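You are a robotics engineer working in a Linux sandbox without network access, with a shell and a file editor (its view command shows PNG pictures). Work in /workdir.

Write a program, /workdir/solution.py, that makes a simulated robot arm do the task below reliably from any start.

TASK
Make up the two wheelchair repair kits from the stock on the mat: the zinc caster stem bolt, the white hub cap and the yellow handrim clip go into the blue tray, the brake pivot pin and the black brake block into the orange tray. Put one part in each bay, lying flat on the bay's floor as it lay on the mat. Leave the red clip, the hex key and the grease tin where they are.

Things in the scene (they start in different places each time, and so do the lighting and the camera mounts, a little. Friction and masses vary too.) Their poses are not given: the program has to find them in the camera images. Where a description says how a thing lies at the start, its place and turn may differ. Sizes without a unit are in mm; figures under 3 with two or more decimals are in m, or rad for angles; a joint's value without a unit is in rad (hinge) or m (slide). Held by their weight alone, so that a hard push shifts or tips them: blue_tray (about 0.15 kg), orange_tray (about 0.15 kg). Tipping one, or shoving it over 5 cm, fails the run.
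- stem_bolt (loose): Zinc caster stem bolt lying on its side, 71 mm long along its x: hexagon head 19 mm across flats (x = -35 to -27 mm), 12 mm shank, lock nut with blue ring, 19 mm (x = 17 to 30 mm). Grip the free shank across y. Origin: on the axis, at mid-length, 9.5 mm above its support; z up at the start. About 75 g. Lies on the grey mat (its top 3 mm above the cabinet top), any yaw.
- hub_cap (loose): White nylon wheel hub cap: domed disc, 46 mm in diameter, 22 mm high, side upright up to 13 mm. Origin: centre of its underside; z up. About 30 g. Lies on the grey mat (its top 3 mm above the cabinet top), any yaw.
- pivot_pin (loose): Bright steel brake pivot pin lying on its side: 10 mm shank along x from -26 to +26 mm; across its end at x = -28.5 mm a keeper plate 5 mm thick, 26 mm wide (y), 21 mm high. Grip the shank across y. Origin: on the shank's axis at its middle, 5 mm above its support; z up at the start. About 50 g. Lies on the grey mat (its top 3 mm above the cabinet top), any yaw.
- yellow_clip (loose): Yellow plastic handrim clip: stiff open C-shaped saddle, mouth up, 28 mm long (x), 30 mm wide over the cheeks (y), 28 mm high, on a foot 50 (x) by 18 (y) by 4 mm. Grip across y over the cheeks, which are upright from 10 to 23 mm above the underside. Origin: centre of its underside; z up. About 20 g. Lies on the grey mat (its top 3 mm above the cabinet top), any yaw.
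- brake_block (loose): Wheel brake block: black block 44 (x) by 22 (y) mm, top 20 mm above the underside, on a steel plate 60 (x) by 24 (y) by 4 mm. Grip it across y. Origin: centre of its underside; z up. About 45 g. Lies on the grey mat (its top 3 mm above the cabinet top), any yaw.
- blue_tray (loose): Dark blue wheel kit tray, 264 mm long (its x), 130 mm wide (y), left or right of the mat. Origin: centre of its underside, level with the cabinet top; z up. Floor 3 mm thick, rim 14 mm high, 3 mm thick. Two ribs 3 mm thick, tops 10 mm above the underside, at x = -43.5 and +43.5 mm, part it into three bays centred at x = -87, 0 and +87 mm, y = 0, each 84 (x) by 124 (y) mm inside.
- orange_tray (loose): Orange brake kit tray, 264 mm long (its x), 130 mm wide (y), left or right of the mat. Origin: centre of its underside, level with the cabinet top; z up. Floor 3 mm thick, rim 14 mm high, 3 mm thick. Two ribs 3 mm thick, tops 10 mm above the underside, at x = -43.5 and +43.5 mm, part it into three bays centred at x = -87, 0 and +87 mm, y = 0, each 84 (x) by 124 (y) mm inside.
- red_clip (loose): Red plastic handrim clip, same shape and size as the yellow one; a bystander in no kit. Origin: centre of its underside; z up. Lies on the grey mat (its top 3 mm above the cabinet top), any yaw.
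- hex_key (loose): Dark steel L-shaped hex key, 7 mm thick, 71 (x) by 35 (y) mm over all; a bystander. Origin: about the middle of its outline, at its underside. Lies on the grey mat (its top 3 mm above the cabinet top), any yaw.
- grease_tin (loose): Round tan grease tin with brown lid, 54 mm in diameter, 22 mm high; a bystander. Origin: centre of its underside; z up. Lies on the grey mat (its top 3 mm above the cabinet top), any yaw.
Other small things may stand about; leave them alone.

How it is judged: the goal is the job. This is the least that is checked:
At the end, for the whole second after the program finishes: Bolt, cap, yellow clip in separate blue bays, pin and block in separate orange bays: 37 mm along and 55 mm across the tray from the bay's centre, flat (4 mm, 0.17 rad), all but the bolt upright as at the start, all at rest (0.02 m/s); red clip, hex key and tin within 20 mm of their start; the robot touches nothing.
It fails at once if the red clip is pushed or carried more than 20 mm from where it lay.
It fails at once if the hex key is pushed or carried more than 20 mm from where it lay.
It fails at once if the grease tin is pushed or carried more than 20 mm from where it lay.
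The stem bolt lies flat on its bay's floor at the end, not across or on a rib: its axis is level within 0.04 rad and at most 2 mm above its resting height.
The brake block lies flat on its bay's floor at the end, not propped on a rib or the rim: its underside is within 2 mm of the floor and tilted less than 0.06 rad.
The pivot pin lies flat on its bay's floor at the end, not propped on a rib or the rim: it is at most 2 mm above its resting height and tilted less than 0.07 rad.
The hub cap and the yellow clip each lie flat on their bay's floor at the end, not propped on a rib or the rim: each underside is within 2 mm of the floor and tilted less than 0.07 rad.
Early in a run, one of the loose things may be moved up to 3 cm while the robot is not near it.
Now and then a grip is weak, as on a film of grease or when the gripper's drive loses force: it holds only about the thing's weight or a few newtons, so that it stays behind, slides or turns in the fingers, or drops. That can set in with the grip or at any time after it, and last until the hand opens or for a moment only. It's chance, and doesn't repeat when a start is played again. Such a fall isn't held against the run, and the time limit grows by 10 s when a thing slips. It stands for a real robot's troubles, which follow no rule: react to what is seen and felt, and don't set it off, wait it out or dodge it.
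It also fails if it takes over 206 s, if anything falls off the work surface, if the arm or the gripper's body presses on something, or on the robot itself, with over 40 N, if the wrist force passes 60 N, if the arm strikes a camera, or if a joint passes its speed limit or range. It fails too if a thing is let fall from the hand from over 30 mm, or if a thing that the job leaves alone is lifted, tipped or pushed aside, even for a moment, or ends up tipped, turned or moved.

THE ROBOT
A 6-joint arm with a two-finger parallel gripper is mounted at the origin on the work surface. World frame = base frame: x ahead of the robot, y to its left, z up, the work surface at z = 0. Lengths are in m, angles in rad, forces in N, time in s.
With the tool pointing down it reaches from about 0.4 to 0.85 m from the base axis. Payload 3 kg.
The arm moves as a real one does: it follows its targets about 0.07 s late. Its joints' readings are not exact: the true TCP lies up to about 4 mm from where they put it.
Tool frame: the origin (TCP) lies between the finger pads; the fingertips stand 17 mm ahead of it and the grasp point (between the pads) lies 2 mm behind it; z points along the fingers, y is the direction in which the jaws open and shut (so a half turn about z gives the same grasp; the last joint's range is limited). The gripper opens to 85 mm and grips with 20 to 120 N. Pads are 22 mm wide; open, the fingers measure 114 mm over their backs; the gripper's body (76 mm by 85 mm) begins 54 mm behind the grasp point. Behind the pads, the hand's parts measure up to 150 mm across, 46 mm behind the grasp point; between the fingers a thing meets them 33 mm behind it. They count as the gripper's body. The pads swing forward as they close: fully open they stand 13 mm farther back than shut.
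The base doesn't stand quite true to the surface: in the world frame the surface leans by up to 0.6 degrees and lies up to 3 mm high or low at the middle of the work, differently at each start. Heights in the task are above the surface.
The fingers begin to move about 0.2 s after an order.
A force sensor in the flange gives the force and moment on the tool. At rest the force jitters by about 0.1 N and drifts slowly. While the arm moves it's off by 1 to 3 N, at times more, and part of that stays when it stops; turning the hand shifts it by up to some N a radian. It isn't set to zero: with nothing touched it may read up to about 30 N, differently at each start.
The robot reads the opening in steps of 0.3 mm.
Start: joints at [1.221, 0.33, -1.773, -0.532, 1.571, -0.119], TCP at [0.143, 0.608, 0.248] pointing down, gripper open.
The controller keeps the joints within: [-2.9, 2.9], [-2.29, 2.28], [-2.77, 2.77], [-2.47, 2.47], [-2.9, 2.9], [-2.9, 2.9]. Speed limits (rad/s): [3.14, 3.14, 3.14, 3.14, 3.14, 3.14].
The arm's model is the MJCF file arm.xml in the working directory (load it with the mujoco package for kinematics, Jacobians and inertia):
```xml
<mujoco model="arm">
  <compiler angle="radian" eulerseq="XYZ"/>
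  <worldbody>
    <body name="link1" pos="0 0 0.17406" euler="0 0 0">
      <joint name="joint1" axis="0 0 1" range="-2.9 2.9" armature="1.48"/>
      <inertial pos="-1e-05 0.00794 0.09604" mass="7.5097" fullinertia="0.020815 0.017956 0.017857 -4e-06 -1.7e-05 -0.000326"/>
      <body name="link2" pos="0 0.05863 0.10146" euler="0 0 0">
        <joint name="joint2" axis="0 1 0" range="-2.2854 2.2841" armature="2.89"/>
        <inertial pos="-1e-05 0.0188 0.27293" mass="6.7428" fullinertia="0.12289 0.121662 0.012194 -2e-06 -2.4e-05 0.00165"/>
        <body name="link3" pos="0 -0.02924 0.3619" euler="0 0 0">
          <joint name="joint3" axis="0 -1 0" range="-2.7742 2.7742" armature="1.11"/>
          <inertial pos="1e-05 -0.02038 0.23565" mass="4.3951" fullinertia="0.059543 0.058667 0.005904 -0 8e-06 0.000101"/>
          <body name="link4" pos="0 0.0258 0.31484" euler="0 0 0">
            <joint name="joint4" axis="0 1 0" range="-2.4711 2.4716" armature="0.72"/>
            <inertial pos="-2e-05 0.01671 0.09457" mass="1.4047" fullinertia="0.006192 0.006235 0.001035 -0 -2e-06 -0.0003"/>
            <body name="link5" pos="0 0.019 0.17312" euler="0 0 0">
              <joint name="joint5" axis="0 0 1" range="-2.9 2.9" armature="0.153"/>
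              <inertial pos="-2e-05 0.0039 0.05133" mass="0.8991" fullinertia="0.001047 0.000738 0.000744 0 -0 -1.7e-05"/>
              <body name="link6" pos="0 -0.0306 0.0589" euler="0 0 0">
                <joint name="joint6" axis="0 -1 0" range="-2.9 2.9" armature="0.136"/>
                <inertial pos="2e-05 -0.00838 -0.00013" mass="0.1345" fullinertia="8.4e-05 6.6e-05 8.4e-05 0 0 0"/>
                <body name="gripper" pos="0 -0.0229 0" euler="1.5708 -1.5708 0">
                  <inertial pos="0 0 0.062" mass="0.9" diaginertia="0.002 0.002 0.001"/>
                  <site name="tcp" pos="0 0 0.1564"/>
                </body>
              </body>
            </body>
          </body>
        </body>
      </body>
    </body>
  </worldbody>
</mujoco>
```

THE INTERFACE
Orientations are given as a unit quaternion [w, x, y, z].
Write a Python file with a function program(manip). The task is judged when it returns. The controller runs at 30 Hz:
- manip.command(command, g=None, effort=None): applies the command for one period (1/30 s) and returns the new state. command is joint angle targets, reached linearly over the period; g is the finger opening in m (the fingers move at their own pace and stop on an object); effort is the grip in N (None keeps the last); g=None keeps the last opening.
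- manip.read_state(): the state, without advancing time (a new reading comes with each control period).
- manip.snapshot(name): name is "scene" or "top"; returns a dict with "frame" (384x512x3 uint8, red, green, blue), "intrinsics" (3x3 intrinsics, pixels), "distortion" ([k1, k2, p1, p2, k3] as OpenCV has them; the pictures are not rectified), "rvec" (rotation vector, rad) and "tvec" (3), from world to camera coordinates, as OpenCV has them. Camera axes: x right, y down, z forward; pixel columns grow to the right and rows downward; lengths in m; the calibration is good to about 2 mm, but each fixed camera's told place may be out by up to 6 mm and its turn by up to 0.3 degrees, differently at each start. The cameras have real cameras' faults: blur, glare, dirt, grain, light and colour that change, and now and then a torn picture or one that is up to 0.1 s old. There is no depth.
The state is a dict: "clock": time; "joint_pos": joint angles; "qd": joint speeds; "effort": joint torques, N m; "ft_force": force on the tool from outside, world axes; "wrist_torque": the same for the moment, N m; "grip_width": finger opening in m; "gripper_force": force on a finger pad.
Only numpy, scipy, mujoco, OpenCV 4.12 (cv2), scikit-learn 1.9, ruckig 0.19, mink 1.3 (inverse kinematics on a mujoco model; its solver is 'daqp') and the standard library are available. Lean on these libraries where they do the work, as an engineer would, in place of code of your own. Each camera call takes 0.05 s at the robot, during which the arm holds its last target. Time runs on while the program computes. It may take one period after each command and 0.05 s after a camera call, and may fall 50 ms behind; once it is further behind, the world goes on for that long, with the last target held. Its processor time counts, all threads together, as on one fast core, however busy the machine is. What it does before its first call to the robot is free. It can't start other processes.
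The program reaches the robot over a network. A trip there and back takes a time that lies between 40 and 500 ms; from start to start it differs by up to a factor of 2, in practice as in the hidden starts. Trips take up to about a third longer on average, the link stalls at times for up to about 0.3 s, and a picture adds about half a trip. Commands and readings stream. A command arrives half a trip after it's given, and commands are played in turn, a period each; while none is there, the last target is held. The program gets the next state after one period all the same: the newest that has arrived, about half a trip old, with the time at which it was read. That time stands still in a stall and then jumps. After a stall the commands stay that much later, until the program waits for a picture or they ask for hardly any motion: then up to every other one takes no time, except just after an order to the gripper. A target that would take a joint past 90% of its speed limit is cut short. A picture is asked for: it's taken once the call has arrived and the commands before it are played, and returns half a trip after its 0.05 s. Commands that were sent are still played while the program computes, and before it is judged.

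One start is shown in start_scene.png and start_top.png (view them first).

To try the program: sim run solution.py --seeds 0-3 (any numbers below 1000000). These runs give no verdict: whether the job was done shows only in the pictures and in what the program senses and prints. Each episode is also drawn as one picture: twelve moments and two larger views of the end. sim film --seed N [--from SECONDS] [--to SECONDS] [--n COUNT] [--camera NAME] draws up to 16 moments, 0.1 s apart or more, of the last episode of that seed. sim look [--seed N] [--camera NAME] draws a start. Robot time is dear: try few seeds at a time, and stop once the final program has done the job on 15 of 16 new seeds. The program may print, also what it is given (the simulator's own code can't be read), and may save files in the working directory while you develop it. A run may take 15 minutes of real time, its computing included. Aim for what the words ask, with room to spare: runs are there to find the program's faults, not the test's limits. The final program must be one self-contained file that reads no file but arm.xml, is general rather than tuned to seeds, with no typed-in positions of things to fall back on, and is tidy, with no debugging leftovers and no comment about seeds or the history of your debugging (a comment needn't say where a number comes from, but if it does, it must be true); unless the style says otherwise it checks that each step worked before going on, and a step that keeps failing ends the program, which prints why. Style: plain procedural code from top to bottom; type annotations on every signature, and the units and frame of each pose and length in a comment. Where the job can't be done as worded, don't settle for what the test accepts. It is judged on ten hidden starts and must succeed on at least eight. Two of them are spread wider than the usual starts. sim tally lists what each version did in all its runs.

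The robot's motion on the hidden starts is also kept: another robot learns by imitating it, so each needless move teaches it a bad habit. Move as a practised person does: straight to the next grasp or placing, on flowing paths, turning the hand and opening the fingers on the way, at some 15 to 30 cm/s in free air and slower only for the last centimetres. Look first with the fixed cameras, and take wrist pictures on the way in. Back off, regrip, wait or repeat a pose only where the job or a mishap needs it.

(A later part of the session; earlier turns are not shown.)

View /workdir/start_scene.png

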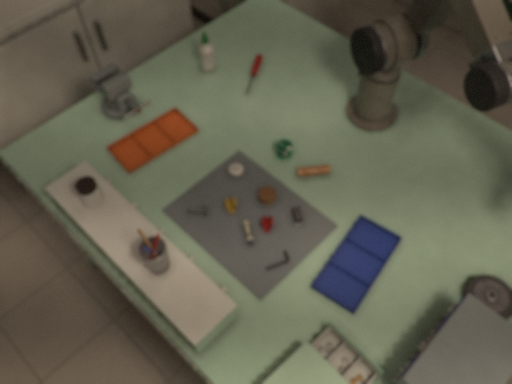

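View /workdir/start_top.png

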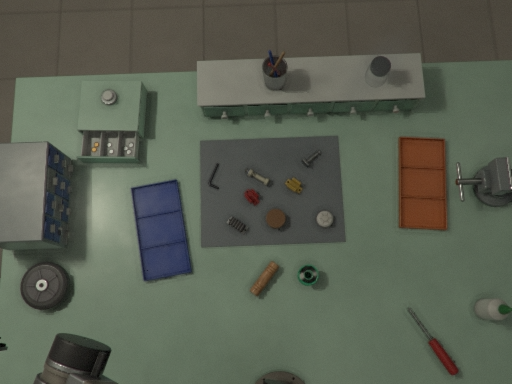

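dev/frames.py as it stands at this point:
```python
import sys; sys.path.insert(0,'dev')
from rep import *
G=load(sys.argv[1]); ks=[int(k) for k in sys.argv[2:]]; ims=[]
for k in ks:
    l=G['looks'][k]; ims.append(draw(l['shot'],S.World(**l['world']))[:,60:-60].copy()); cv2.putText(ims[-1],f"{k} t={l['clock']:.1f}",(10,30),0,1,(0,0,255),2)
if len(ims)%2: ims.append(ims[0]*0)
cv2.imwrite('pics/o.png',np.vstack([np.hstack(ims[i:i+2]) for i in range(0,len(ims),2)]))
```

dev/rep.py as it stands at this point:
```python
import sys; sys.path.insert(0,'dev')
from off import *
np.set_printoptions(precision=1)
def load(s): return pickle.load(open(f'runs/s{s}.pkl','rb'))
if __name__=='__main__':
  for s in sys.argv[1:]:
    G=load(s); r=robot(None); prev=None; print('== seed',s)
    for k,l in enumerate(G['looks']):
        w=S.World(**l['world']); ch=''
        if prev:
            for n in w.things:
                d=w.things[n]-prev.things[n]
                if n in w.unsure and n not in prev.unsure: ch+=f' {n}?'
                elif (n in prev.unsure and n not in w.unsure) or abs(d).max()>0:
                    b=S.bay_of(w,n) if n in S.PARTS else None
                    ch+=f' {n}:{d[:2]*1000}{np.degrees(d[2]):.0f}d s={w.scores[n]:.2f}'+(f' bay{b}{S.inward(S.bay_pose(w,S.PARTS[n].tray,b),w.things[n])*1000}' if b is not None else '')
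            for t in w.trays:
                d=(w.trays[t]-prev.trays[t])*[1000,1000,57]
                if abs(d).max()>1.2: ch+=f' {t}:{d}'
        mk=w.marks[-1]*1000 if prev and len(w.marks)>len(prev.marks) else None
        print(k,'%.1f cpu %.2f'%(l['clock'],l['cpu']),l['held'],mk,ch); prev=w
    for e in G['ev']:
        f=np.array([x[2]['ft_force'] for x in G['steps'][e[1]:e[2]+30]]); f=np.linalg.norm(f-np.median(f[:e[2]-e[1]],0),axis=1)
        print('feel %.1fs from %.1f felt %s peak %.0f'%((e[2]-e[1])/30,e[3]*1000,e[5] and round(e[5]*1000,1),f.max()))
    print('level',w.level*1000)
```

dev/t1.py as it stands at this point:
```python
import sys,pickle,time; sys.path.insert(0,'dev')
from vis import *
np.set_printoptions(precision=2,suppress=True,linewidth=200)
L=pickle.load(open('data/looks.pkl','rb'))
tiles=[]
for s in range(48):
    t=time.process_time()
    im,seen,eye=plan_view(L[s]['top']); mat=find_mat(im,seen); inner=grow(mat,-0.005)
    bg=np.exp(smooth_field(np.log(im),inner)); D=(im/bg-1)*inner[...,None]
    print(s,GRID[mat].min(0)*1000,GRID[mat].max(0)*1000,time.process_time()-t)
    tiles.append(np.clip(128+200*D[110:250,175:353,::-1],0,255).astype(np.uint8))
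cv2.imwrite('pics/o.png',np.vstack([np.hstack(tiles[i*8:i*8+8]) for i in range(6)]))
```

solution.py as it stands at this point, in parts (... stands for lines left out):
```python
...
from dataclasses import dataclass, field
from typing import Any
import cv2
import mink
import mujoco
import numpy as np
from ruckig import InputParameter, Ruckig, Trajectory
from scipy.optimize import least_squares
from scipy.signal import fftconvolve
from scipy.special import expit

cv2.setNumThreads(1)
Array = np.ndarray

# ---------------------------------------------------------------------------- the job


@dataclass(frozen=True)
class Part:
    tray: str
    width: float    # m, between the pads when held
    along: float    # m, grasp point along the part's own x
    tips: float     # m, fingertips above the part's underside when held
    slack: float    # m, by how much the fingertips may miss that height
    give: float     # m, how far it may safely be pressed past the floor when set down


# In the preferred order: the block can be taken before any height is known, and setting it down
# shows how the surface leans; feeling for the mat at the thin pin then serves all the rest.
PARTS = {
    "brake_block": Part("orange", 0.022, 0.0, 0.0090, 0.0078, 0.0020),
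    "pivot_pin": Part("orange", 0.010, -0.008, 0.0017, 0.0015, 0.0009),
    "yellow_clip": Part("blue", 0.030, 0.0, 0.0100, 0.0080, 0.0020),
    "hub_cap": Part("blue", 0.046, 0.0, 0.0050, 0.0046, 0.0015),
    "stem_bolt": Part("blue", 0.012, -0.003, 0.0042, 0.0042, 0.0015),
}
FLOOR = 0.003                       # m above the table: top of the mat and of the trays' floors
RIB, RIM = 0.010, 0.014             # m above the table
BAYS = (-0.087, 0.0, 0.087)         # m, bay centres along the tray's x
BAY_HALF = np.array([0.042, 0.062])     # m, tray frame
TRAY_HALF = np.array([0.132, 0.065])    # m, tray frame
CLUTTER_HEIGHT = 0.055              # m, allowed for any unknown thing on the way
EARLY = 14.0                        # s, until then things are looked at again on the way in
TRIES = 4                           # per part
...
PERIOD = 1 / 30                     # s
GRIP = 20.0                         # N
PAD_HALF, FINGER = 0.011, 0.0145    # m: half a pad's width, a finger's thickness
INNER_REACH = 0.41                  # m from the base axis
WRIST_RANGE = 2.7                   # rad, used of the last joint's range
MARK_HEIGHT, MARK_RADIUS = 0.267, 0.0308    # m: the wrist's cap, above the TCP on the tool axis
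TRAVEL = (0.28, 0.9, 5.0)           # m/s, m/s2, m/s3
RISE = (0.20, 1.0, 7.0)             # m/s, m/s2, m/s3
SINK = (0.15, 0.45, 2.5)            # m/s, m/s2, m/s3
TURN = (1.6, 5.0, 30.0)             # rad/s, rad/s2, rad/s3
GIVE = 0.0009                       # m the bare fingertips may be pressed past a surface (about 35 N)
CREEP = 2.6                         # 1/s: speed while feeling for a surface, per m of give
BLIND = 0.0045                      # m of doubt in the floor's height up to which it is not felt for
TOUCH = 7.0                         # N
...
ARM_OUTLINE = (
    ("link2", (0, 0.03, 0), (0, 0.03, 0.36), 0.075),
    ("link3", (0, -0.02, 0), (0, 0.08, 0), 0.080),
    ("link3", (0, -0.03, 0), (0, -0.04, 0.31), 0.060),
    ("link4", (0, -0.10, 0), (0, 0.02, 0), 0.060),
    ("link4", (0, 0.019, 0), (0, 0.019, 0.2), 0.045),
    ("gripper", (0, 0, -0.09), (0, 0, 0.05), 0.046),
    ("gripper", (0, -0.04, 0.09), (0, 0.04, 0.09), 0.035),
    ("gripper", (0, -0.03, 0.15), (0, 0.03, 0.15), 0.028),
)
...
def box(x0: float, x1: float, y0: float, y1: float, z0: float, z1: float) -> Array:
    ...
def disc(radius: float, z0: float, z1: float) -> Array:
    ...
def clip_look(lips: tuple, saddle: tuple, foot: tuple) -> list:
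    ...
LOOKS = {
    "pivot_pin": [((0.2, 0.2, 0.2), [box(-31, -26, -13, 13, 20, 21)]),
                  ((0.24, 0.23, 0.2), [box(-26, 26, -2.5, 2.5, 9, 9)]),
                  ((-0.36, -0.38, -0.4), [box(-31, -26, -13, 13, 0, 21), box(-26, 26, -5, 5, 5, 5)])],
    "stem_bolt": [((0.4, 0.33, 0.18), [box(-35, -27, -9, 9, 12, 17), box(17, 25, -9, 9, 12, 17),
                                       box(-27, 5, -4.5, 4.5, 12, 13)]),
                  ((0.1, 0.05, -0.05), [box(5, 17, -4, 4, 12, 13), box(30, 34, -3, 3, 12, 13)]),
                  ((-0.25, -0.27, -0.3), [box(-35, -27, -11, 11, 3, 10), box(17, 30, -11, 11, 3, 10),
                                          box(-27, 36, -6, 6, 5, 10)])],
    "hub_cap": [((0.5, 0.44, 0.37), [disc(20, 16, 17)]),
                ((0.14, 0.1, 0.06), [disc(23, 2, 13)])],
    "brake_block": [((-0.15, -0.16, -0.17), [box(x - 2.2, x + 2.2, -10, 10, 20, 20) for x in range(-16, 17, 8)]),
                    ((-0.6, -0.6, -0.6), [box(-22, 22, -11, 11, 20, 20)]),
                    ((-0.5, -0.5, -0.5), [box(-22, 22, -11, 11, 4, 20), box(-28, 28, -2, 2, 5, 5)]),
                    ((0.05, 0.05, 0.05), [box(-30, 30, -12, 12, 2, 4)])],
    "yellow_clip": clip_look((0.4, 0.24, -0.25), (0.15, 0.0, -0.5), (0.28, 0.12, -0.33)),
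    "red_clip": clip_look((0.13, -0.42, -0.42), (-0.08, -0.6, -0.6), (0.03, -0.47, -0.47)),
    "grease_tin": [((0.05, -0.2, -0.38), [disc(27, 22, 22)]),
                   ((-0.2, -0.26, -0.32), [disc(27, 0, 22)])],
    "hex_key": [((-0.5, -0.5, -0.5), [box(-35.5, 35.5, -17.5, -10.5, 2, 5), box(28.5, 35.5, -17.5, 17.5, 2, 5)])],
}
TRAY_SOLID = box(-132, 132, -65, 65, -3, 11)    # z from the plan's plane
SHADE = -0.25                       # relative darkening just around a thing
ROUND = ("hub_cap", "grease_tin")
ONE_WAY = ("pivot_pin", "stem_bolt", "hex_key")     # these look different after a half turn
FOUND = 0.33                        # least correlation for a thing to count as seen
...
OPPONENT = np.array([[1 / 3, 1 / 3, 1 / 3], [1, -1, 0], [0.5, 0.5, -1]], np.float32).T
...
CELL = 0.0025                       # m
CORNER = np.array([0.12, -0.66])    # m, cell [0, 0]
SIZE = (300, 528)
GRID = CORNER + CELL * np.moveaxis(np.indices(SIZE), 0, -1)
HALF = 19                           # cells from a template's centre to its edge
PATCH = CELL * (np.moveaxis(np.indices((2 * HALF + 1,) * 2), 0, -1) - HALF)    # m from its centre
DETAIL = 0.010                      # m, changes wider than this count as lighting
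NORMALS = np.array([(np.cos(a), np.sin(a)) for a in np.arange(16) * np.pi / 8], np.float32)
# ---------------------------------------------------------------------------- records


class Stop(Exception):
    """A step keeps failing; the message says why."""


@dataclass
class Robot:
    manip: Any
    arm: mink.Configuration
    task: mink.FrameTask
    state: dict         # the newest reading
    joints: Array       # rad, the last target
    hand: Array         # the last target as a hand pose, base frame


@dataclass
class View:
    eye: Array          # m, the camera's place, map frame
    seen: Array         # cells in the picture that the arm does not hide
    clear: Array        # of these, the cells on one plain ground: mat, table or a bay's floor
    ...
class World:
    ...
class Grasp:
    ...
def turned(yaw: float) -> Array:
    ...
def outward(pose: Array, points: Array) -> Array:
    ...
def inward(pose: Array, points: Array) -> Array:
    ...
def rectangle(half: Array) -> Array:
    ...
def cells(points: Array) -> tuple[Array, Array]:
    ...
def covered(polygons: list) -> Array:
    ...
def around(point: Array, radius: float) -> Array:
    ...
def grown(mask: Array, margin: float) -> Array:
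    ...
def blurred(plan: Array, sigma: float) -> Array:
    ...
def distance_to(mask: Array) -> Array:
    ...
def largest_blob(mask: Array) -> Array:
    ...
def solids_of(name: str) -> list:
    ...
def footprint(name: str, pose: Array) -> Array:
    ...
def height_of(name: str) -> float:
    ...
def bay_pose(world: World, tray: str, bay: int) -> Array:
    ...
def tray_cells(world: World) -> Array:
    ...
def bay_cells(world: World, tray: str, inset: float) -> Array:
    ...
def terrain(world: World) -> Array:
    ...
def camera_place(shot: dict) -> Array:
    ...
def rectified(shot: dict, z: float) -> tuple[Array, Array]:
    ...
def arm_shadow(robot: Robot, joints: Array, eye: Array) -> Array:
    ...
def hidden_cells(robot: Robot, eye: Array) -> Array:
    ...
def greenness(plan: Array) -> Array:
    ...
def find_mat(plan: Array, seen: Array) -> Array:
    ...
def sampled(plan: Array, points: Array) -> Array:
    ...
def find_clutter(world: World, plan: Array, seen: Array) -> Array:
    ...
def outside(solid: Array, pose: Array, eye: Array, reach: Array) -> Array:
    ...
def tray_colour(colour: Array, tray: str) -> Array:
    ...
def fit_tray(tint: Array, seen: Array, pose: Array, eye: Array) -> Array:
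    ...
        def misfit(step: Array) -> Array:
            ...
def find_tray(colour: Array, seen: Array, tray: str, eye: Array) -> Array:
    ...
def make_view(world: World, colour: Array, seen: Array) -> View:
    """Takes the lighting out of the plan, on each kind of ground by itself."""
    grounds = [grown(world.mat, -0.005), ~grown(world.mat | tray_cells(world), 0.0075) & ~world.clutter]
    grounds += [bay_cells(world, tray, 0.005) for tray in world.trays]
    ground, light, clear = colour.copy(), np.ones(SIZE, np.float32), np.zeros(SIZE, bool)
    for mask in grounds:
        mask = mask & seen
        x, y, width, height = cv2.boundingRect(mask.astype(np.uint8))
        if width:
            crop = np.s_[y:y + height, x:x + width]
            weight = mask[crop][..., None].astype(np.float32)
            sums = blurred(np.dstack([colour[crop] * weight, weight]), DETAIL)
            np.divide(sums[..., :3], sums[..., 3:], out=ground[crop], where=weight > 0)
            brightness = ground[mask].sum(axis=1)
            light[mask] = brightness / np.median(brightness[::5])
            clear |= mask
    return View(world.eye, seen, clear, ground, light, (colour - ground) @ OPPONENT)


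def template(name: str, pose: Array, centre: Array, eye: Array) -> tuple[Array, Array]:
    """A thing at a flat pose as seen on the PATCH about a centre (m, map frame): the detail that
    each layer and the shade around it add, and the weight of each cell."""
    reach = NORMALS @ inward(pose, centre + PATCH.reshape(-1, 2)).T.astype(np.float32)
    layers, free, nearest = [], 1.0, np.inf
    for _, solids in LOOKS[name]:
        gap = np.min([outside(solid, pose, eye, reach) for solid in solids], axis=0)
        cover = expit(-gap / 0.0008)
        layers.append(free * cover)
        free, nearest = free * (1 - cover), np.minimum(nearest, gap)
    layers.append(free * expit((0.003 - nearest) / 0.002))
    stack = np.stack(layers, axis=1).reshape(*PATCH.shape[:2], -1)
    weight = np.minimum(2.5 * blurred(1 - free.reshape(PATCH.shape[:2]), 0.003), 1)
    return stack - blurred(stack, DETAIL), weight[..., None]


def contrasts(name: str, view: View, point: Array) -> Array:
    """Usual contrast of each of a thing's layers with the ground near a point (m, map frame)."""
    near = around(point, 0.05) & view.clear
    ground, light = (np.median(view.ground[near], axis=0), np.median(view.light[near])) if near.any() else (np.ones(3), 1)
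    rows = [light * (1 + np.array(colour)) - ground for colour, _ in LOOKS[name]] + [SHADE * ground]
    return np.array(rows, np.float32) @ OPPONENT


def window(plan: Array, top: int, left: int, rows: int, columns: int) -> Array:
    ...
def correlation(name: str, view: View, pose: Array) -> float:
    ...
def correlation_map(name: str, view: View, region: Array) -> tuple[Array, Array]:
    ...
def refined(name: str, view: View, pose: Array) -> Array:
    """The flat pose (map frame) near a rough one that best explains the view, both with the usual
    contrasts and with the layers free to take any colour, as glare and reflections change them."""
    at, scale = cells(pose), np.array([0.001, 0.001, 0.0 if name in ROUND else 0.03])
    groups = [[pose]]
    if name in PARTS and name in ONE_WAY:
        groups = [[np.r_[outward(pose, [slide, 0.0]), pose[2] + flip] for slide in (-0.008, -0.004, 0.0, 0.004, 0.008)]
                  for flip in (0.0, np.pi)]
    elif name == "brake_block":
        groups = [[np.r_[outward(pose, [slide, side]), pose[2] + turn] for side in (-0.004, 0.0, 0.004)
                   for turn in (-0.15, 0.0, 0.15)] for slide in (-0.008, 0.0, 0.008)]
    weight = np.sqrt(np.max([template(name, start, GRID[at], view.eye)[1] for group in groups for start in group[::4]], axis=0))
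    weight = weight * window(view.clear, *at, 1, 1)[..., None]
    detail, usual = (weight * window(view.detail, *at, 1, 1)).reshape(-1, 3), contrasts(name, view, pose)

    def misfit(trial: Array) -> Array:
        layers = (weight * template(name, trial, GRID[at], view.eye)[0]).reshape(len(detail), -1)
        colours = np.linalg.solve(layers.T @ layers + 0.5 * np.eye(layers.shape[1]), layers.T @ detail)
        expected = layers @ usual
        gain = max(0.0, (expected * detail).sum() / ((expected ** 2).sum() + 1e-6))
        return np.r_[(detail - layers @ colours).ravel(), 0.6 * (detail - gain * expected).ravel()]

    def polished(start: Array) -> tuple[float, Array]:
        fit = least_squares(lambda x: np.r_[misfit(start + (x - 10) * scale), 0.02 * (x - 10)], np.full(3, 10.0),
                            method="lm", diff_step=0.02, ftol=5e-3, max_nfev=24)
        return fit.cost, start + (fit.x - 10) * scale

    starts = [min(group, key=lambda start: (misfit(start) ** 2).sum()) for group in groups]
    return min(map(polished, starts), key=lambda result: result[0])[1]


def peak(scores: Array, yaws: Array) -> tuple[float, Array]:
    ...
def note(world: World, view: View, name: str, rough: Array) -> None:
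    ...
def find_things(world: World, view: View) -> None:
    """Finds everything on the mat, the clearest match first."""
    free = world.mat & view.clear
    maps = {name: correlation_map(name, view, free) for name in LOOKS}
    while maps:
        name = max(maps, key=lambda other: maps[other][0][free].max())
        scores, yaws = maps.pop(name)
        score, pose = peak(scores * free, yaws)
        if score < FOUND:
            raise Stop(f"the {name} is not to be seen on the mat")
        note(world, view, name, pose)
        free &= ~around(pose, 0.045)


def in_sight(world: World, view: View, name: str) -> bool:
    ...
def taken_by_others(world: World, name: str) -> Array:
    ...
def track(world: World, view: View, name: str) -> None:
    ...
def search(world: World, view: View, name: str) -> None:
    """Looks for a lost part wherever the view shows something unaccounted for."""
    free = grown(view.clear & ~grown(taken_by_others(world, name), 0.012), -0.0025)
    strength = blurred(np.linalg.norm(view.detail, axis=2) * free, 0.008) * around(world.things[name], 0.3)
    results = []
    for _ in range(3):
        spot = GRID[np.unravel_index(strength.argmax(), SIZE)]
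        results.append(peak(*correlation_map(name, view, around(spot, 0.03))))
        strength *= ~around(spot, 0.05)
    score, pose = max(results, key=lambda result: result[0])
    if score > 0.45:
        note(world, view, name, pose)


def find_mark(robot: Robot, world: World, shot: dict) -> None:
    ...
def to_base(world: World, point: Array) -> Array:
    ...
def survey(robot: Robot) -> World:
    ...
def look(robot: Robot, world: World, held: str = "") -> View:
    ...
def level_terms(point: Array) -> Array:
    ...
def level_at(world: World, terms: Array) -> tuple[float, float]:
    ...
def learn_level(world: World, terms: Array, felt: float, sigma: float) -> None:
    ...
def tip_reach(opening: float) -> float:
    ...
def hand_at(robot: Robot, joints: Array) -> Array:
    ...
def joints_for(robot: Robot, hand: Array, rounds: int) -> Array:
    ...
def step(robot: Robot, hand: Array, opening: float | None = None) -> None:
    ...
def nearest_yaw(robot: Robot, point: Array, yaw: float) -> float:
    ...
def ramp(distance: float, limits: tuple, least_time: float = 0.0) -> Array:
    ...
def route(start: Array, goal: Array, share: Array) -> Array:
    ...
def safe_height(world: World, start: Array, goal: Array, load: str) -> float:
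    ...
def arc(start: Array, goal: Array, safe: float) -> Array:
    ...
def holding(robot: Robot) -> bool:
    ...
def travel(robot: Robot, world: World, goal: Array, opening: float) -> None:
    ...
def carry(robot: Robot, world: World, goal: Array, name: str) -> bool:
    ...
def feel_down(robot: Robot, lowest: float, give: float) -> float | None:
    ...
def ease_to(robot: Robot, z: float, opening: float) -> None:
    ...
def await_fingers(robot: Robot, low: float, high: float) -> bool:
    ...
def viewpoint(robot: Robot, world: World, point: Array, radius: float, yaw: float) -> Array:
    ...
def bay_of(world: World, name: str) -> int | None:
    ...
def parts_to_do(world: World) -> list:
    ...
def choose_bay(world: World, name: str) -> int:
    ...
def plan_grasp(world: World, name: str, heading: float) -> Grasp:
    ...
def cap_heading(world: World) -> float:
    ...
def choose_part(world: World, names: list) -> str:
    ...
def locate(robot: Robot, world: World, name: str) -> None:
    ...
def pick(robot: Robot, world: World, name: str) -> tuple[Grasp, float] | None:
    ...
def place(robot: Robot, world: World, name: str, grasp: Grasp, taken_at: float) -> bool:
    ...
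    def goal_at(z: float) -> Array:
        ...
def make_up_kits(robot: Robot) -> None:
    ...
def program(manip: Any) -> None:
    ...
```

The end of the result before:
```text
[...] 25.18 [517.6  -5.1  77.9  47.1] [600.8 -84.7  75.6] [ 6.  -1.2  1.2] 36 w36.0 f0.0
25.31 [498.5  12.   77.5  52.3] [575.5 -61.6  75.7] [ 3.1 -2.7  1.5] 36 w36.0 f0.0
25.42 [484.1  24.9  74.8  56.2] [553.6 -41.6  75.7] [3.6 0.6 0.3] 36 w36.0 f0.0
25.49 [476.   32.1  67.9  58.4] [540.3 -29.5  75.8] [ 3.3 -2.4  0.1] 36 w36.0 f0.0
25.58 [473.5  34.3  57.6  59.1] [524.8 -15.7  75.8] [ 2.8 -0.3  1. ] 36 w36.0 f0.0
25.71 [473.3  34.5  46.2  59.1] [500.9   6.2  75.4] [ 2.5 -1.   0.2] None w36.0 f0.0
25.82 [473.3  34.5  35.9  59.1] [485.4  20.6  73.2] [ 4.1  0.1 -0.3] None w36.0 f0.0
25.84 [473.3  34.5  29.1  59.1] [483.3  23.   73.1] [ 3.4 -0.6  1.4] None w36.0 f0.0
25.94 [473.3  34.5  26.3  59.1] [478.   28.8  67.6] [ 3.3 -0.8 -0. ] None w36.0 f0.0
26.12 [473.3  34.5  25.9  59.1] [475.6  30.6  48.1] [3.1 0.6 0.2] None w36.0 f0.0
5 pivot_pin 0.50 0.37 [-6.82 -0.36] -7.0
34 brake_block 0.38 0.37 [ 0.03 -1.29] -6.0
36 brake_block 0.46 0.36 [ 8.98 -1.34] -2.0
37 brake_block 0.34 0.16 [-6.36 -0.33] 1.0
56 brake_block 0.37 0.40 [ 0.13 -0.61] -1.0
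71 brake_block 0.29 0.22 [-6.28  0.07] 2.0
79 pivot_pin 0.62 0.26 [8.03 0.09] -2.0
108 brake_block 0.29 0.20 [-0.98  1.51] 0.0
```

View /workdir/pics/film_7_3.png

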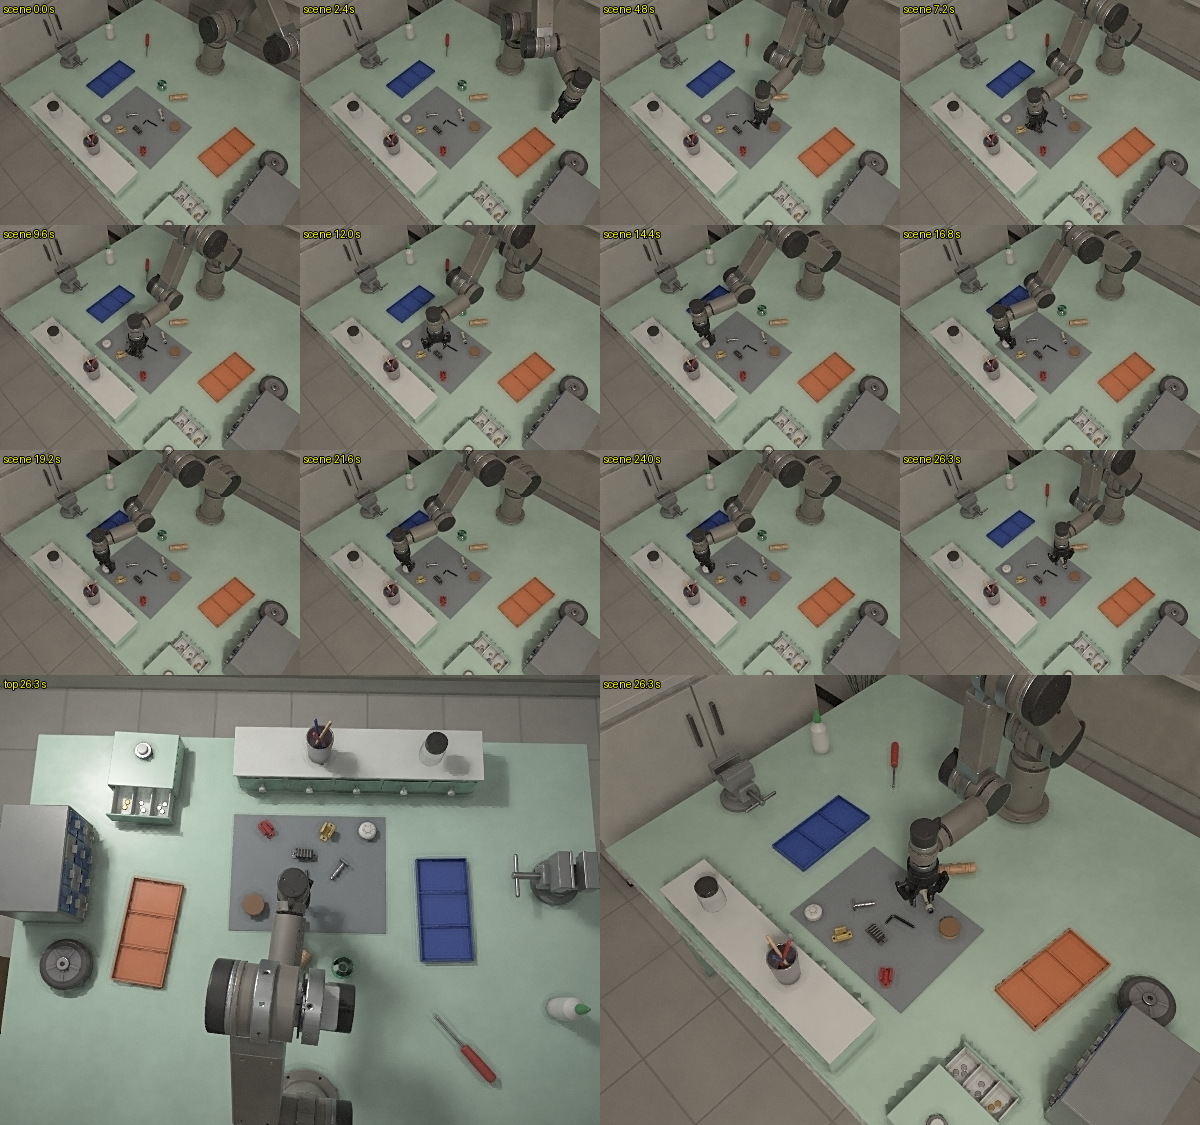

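```bash
cd /workdir; python dev/frames.py 3 0 1 2 3 4; sim film --seed 3 --from 0 --to 26.3 --n 12 --camera top
```

View /workdir/pics/o.png

```text
picture: /workdir/pics/part_0_3.png
```

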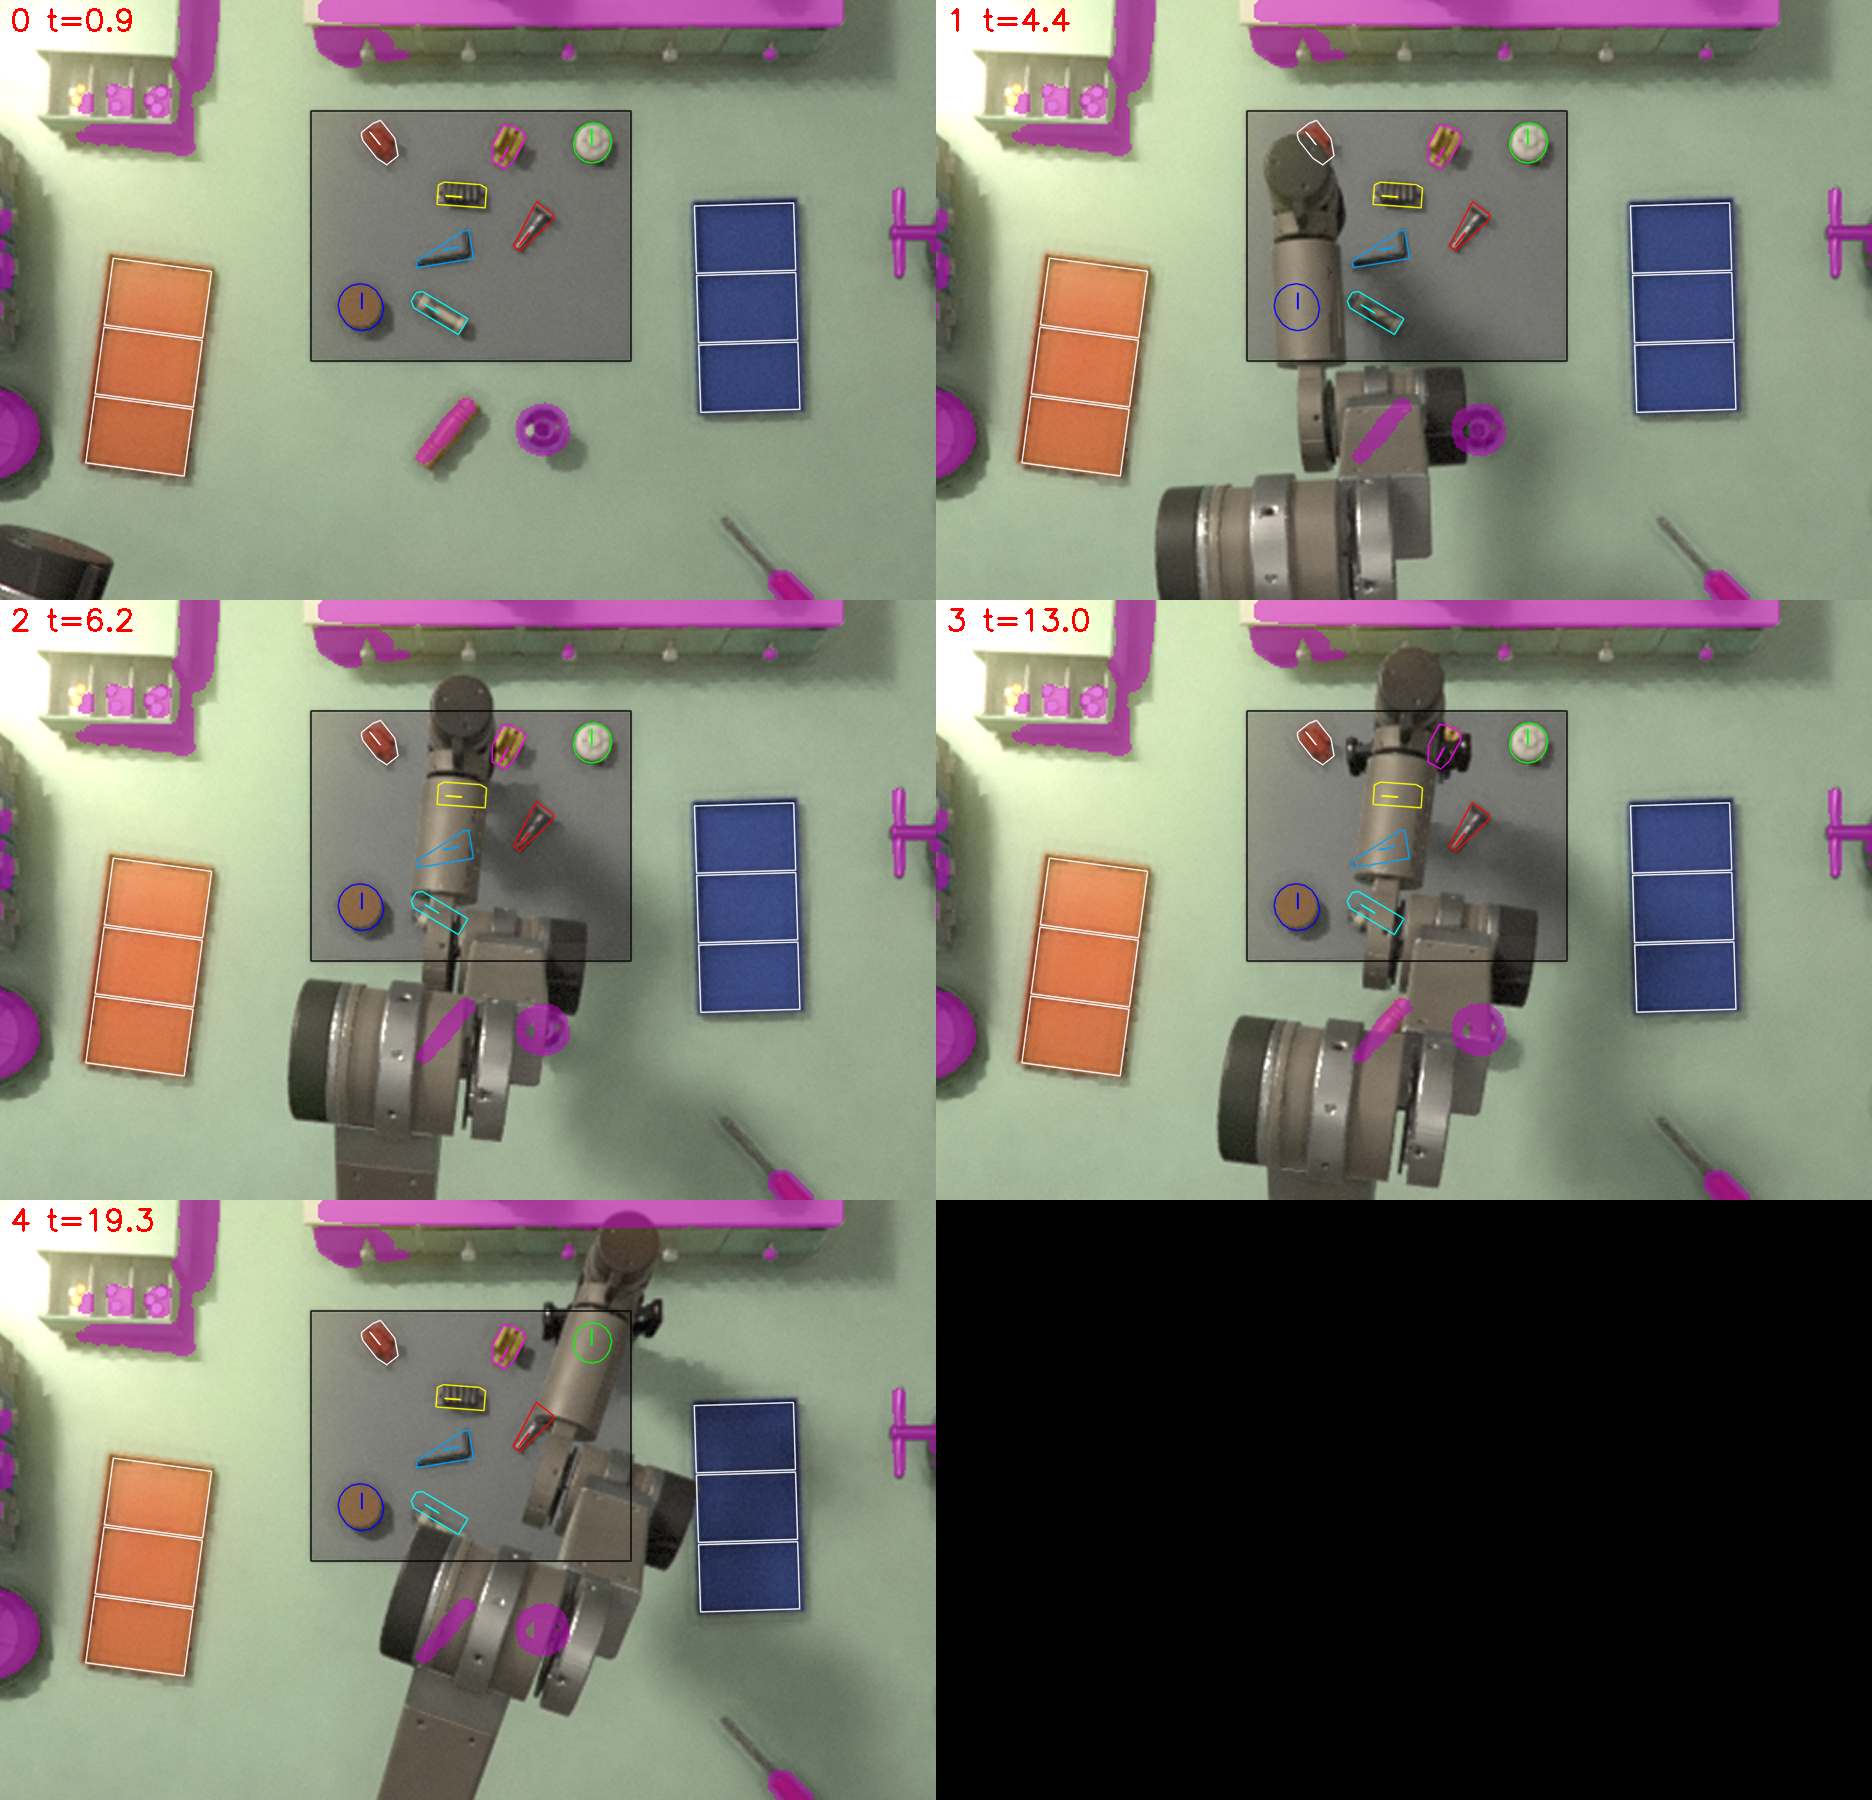

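```bash
cd /workdir; python - <<'E'
s=open('solution.py').read()
def R(a,b,n=1):
    global s
    assert s.count(a)==n,(a,s.count(a)); s=s.replace(a,b)
a=s.index('@dataclass\nclass View'); b=s.index('@dataclass\nclass World')
s=s[:a]+'''@dataclass
class View:
    eye: Array          # m, the camera's place, map frame
    seen: Array         # cells in the picture that the arm does not hide
    ground: Array       # of these, the cells on plain ground: 1 mat, 2 table, 3 and 4 tray floors
    colours: Array      # RGB of each kind of ground, relative to the mat's
    detail: Array       # the plan less its local mean, in OPPONENT channels


'''+s[b:]
a=s.index('    ground, light, clear = colour.copy()'); b=s.index('def template')
s=s[:a]+'''    mean, ground, colours = colour.copy(), np.zeros(SIZE, int), np.ones((5, 3))
    for kind, mask in enumerate(grounds, 1):
        mask = mask & seen
        x, y, width, height = cv2.boundingRect(mask.astype(np.uint8))
        if width:
            crop = np.s_[y:y + height, x:x + width]
            weight = mask[crop][..., None].astype(np.float32)
            sums = blurred(np.dstack([colour[crop] * weight, weight]), DETAIL)
            np.divide(sums[..., :3], sums[..., 3:], out=mean[crop], where=weight > 0)
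            ground[mask], colours[kind] = kind, np.median(colour[mask][::5], axis=0)
    return View(world.eye, seen, ground, colours, (colour - mean) @ OPPONENT)


'''+s[b:]
a=s.index('    near = around(point, 0.05) & view.clear'); b=s.index('    return np.array(rows, np.float32) @ OPPONENT')
s=s[:a]+'''    ground = view.colours[1 + np.bincount(view.ground[around(point, 0.025)], minlength=2)[1:].argmax()]
    rows = [1 + np.array(colour) - ground for colour, _ in LOOKS[name]] + [SHADE * ground]
'''+s[b:]
R("window(view.clear, *at, 1, 1)[..., None]","(window(view.ground, *at, 1, 1)[..., None] > 0)")
R("free = world.mat & view.clear","free = view.ground == 1")
R("grown(view.clear & ~grown","grown((view.ground > 0) & ~grown")
R("0.6 * (detail - gain * expected).ravel()]","WW * (detail - gain * expected).ravel()]")
s=s.replace("Array = np.ndarray\n","Array = np.ndarray\nimport os; WW=float(os.environ.get('WW',0.6))\n")
open('solution.py','w').write(s)
E
cat > dev/cmp.py <<'E'
import sys; sys.path.insert(0,'dev')
from rep import *
import os,glob
L=pickle.load(open('data/looks.pkl','rb')); shots={s:L[s]['top'] for s in L if s!=88 and 'top' in L[s]}
for f in glob.glob('runs/s*.pkl'): shots[f]=pickle.load(open(f,'rb'))['looks'][0]['shot']
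out={}
for s,sh in shots.items():
    try: w=S.survey(robot(sh)); out[s]=w
    except S.Stop as e: print(s,e)
pickle.dump(out,open('data/W_%s.pkl'%os.environ.get('WW','x'),'wb'))
np.set_printoptions(precision=2); print(np.min([[w.scores[n] for n in S.LOOKS] for w in out.values()],0))
E
export OMP_NUM_THREADS=1; for w in 0.5 1.0 2.0; do WW=$w python dev/cmp.py & done; wait; python - <<'E'
import sys; sys.path.insert(0,'dev')
from rep import *
Ws=[pickle.load(open(f'data/W_{w}.pkl','rb')) for w in('0.5','1.0','2.0')]
L=pickle.load(open('data/looks.pkl','rb'));T=[]
u=np.stack(np.meshgrid(np.arange(-.042,.042,.0006),np.arange(-.024,.024,.0006)),-1)
for s in Ws[0]:
  for n in S.PARTS:
    P=np.array([W[s].things[n] for W in Ws]); d=P-P[1]; per=2*np.pi if n in S.ONE_WAY else np.pi; d[:,2]=(d[:,2]+per/2)%per-per/2
    if abs(d[:,:2]).max()>.0025 or abs(d[:,2]).max()>.08 or Ws[1][s].scores[n]<.45:
        print(s,n,[round(W[s].scores[n],2) for W in Ws]); sh=L[s]['top'] if s in L else pickle.load(open(s,'rb'))['looks'][0]['shot']; row=[]
        for p in P:
            w=S.outward(p,u); Q=np.dstack([w,np.full(w.shape[:2],.023 if n=='brake_block' else .012)])
            uv=cv2.projectPoints(Q.reshape(-1,3),sh['rvec'],sh['tvec'],sh['intrinsics'],sh['distortion'])[0].reshape(*w.shape).astype(np.float32)
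            o=cv2.remap(sh['frame'].astype(np.float32),uv[...,0],uv[...,1],cv2.INTER_LANCZOS4); o=o*140/np.median(o[0],0)
            for x in(-22,0,22): o[:8,int((x+42)/.6)]=(255,0,0)
            o[40,:6]=(255,0,0); row.append(o)
        T.append(np.hstack(row+[row[0][:,:8]*0]))
T+=[T[0]*0]*(-len(T)%3)
cv2.imwrite('pics/o.png',np.clip(np.vstack([np.hstack(T[i:i+3]) for i in range(0,len(T),3)]),0,255).astype(np.uint8)[...,::-1])
E
sim film --seed 3 --from 4.3 --to 6.3 --n 12 --camera scene
```

View /workdir/pics/o.png

```text
[0.53 0.78 0.8  0.4  0.68 0.65 0.66 0.75]
[0.53 0.78 0.8  0.46 0.68 0.65 0.66 0.75]
[0.26 0.78 0.8  0.16 0.68 0.65 0.66 0.75]
0 brake_block [0.45, 0.46, 0.55]
5 pivot_pin [0.37, 0.72, 0.73]
9 brake_block [0.69, 0.78, 0.78]
22 brake_block [0.6, 0.7, 0.71]
34 brake_block [0.29, 0.75, 0.76]
36 brake_block [0.36, 0.4, 0.52]
37 brake_block [0.16, 0.67, 0.67]
40 brake_block [0.5, 0.76, 0.76]
42 brake_block [0.46, 0.46, 0.59]
44 brake_block [0.7, 0.63, 0.63]
56 brake_block [0.37, 0.85, 0.85]
71 brake_block [0.23, 0.72, 0.72]
79 brake_block [0.39, 0.65, 0.65]
79 pivot_pin [0.26, 0.68, 0.68]
86 pivot_pin [0.43, 0.79, 0.79]
108 brake_block [0.19, 0.73, 0.73]
110 pivot_pin [0.4, 0.79, 0.79]
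picture: /workdir/pics/part_1_3.png
```

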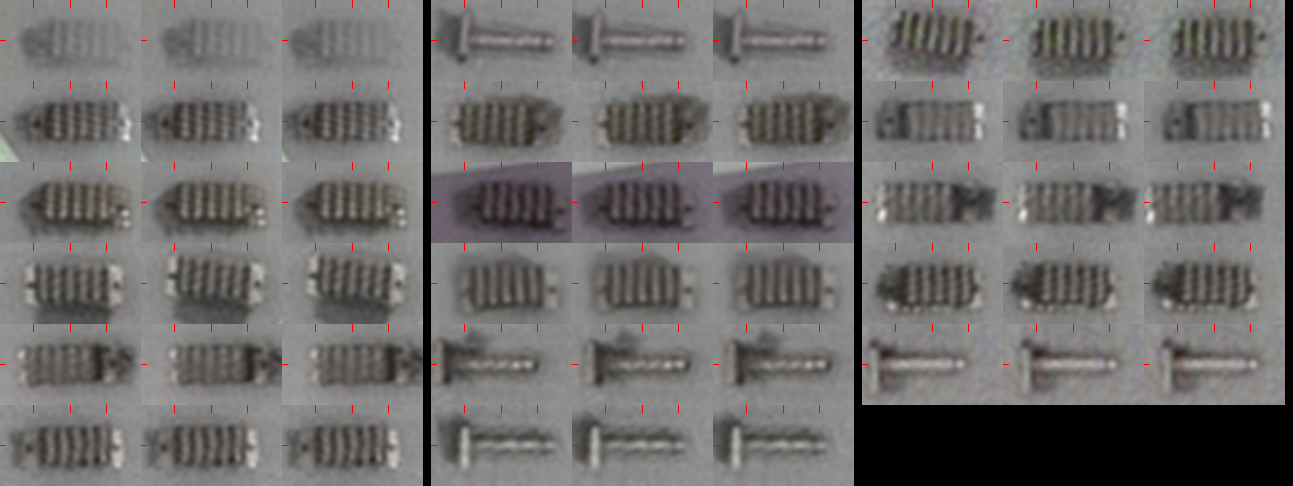

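View /workdir/pics/part_1_3.png

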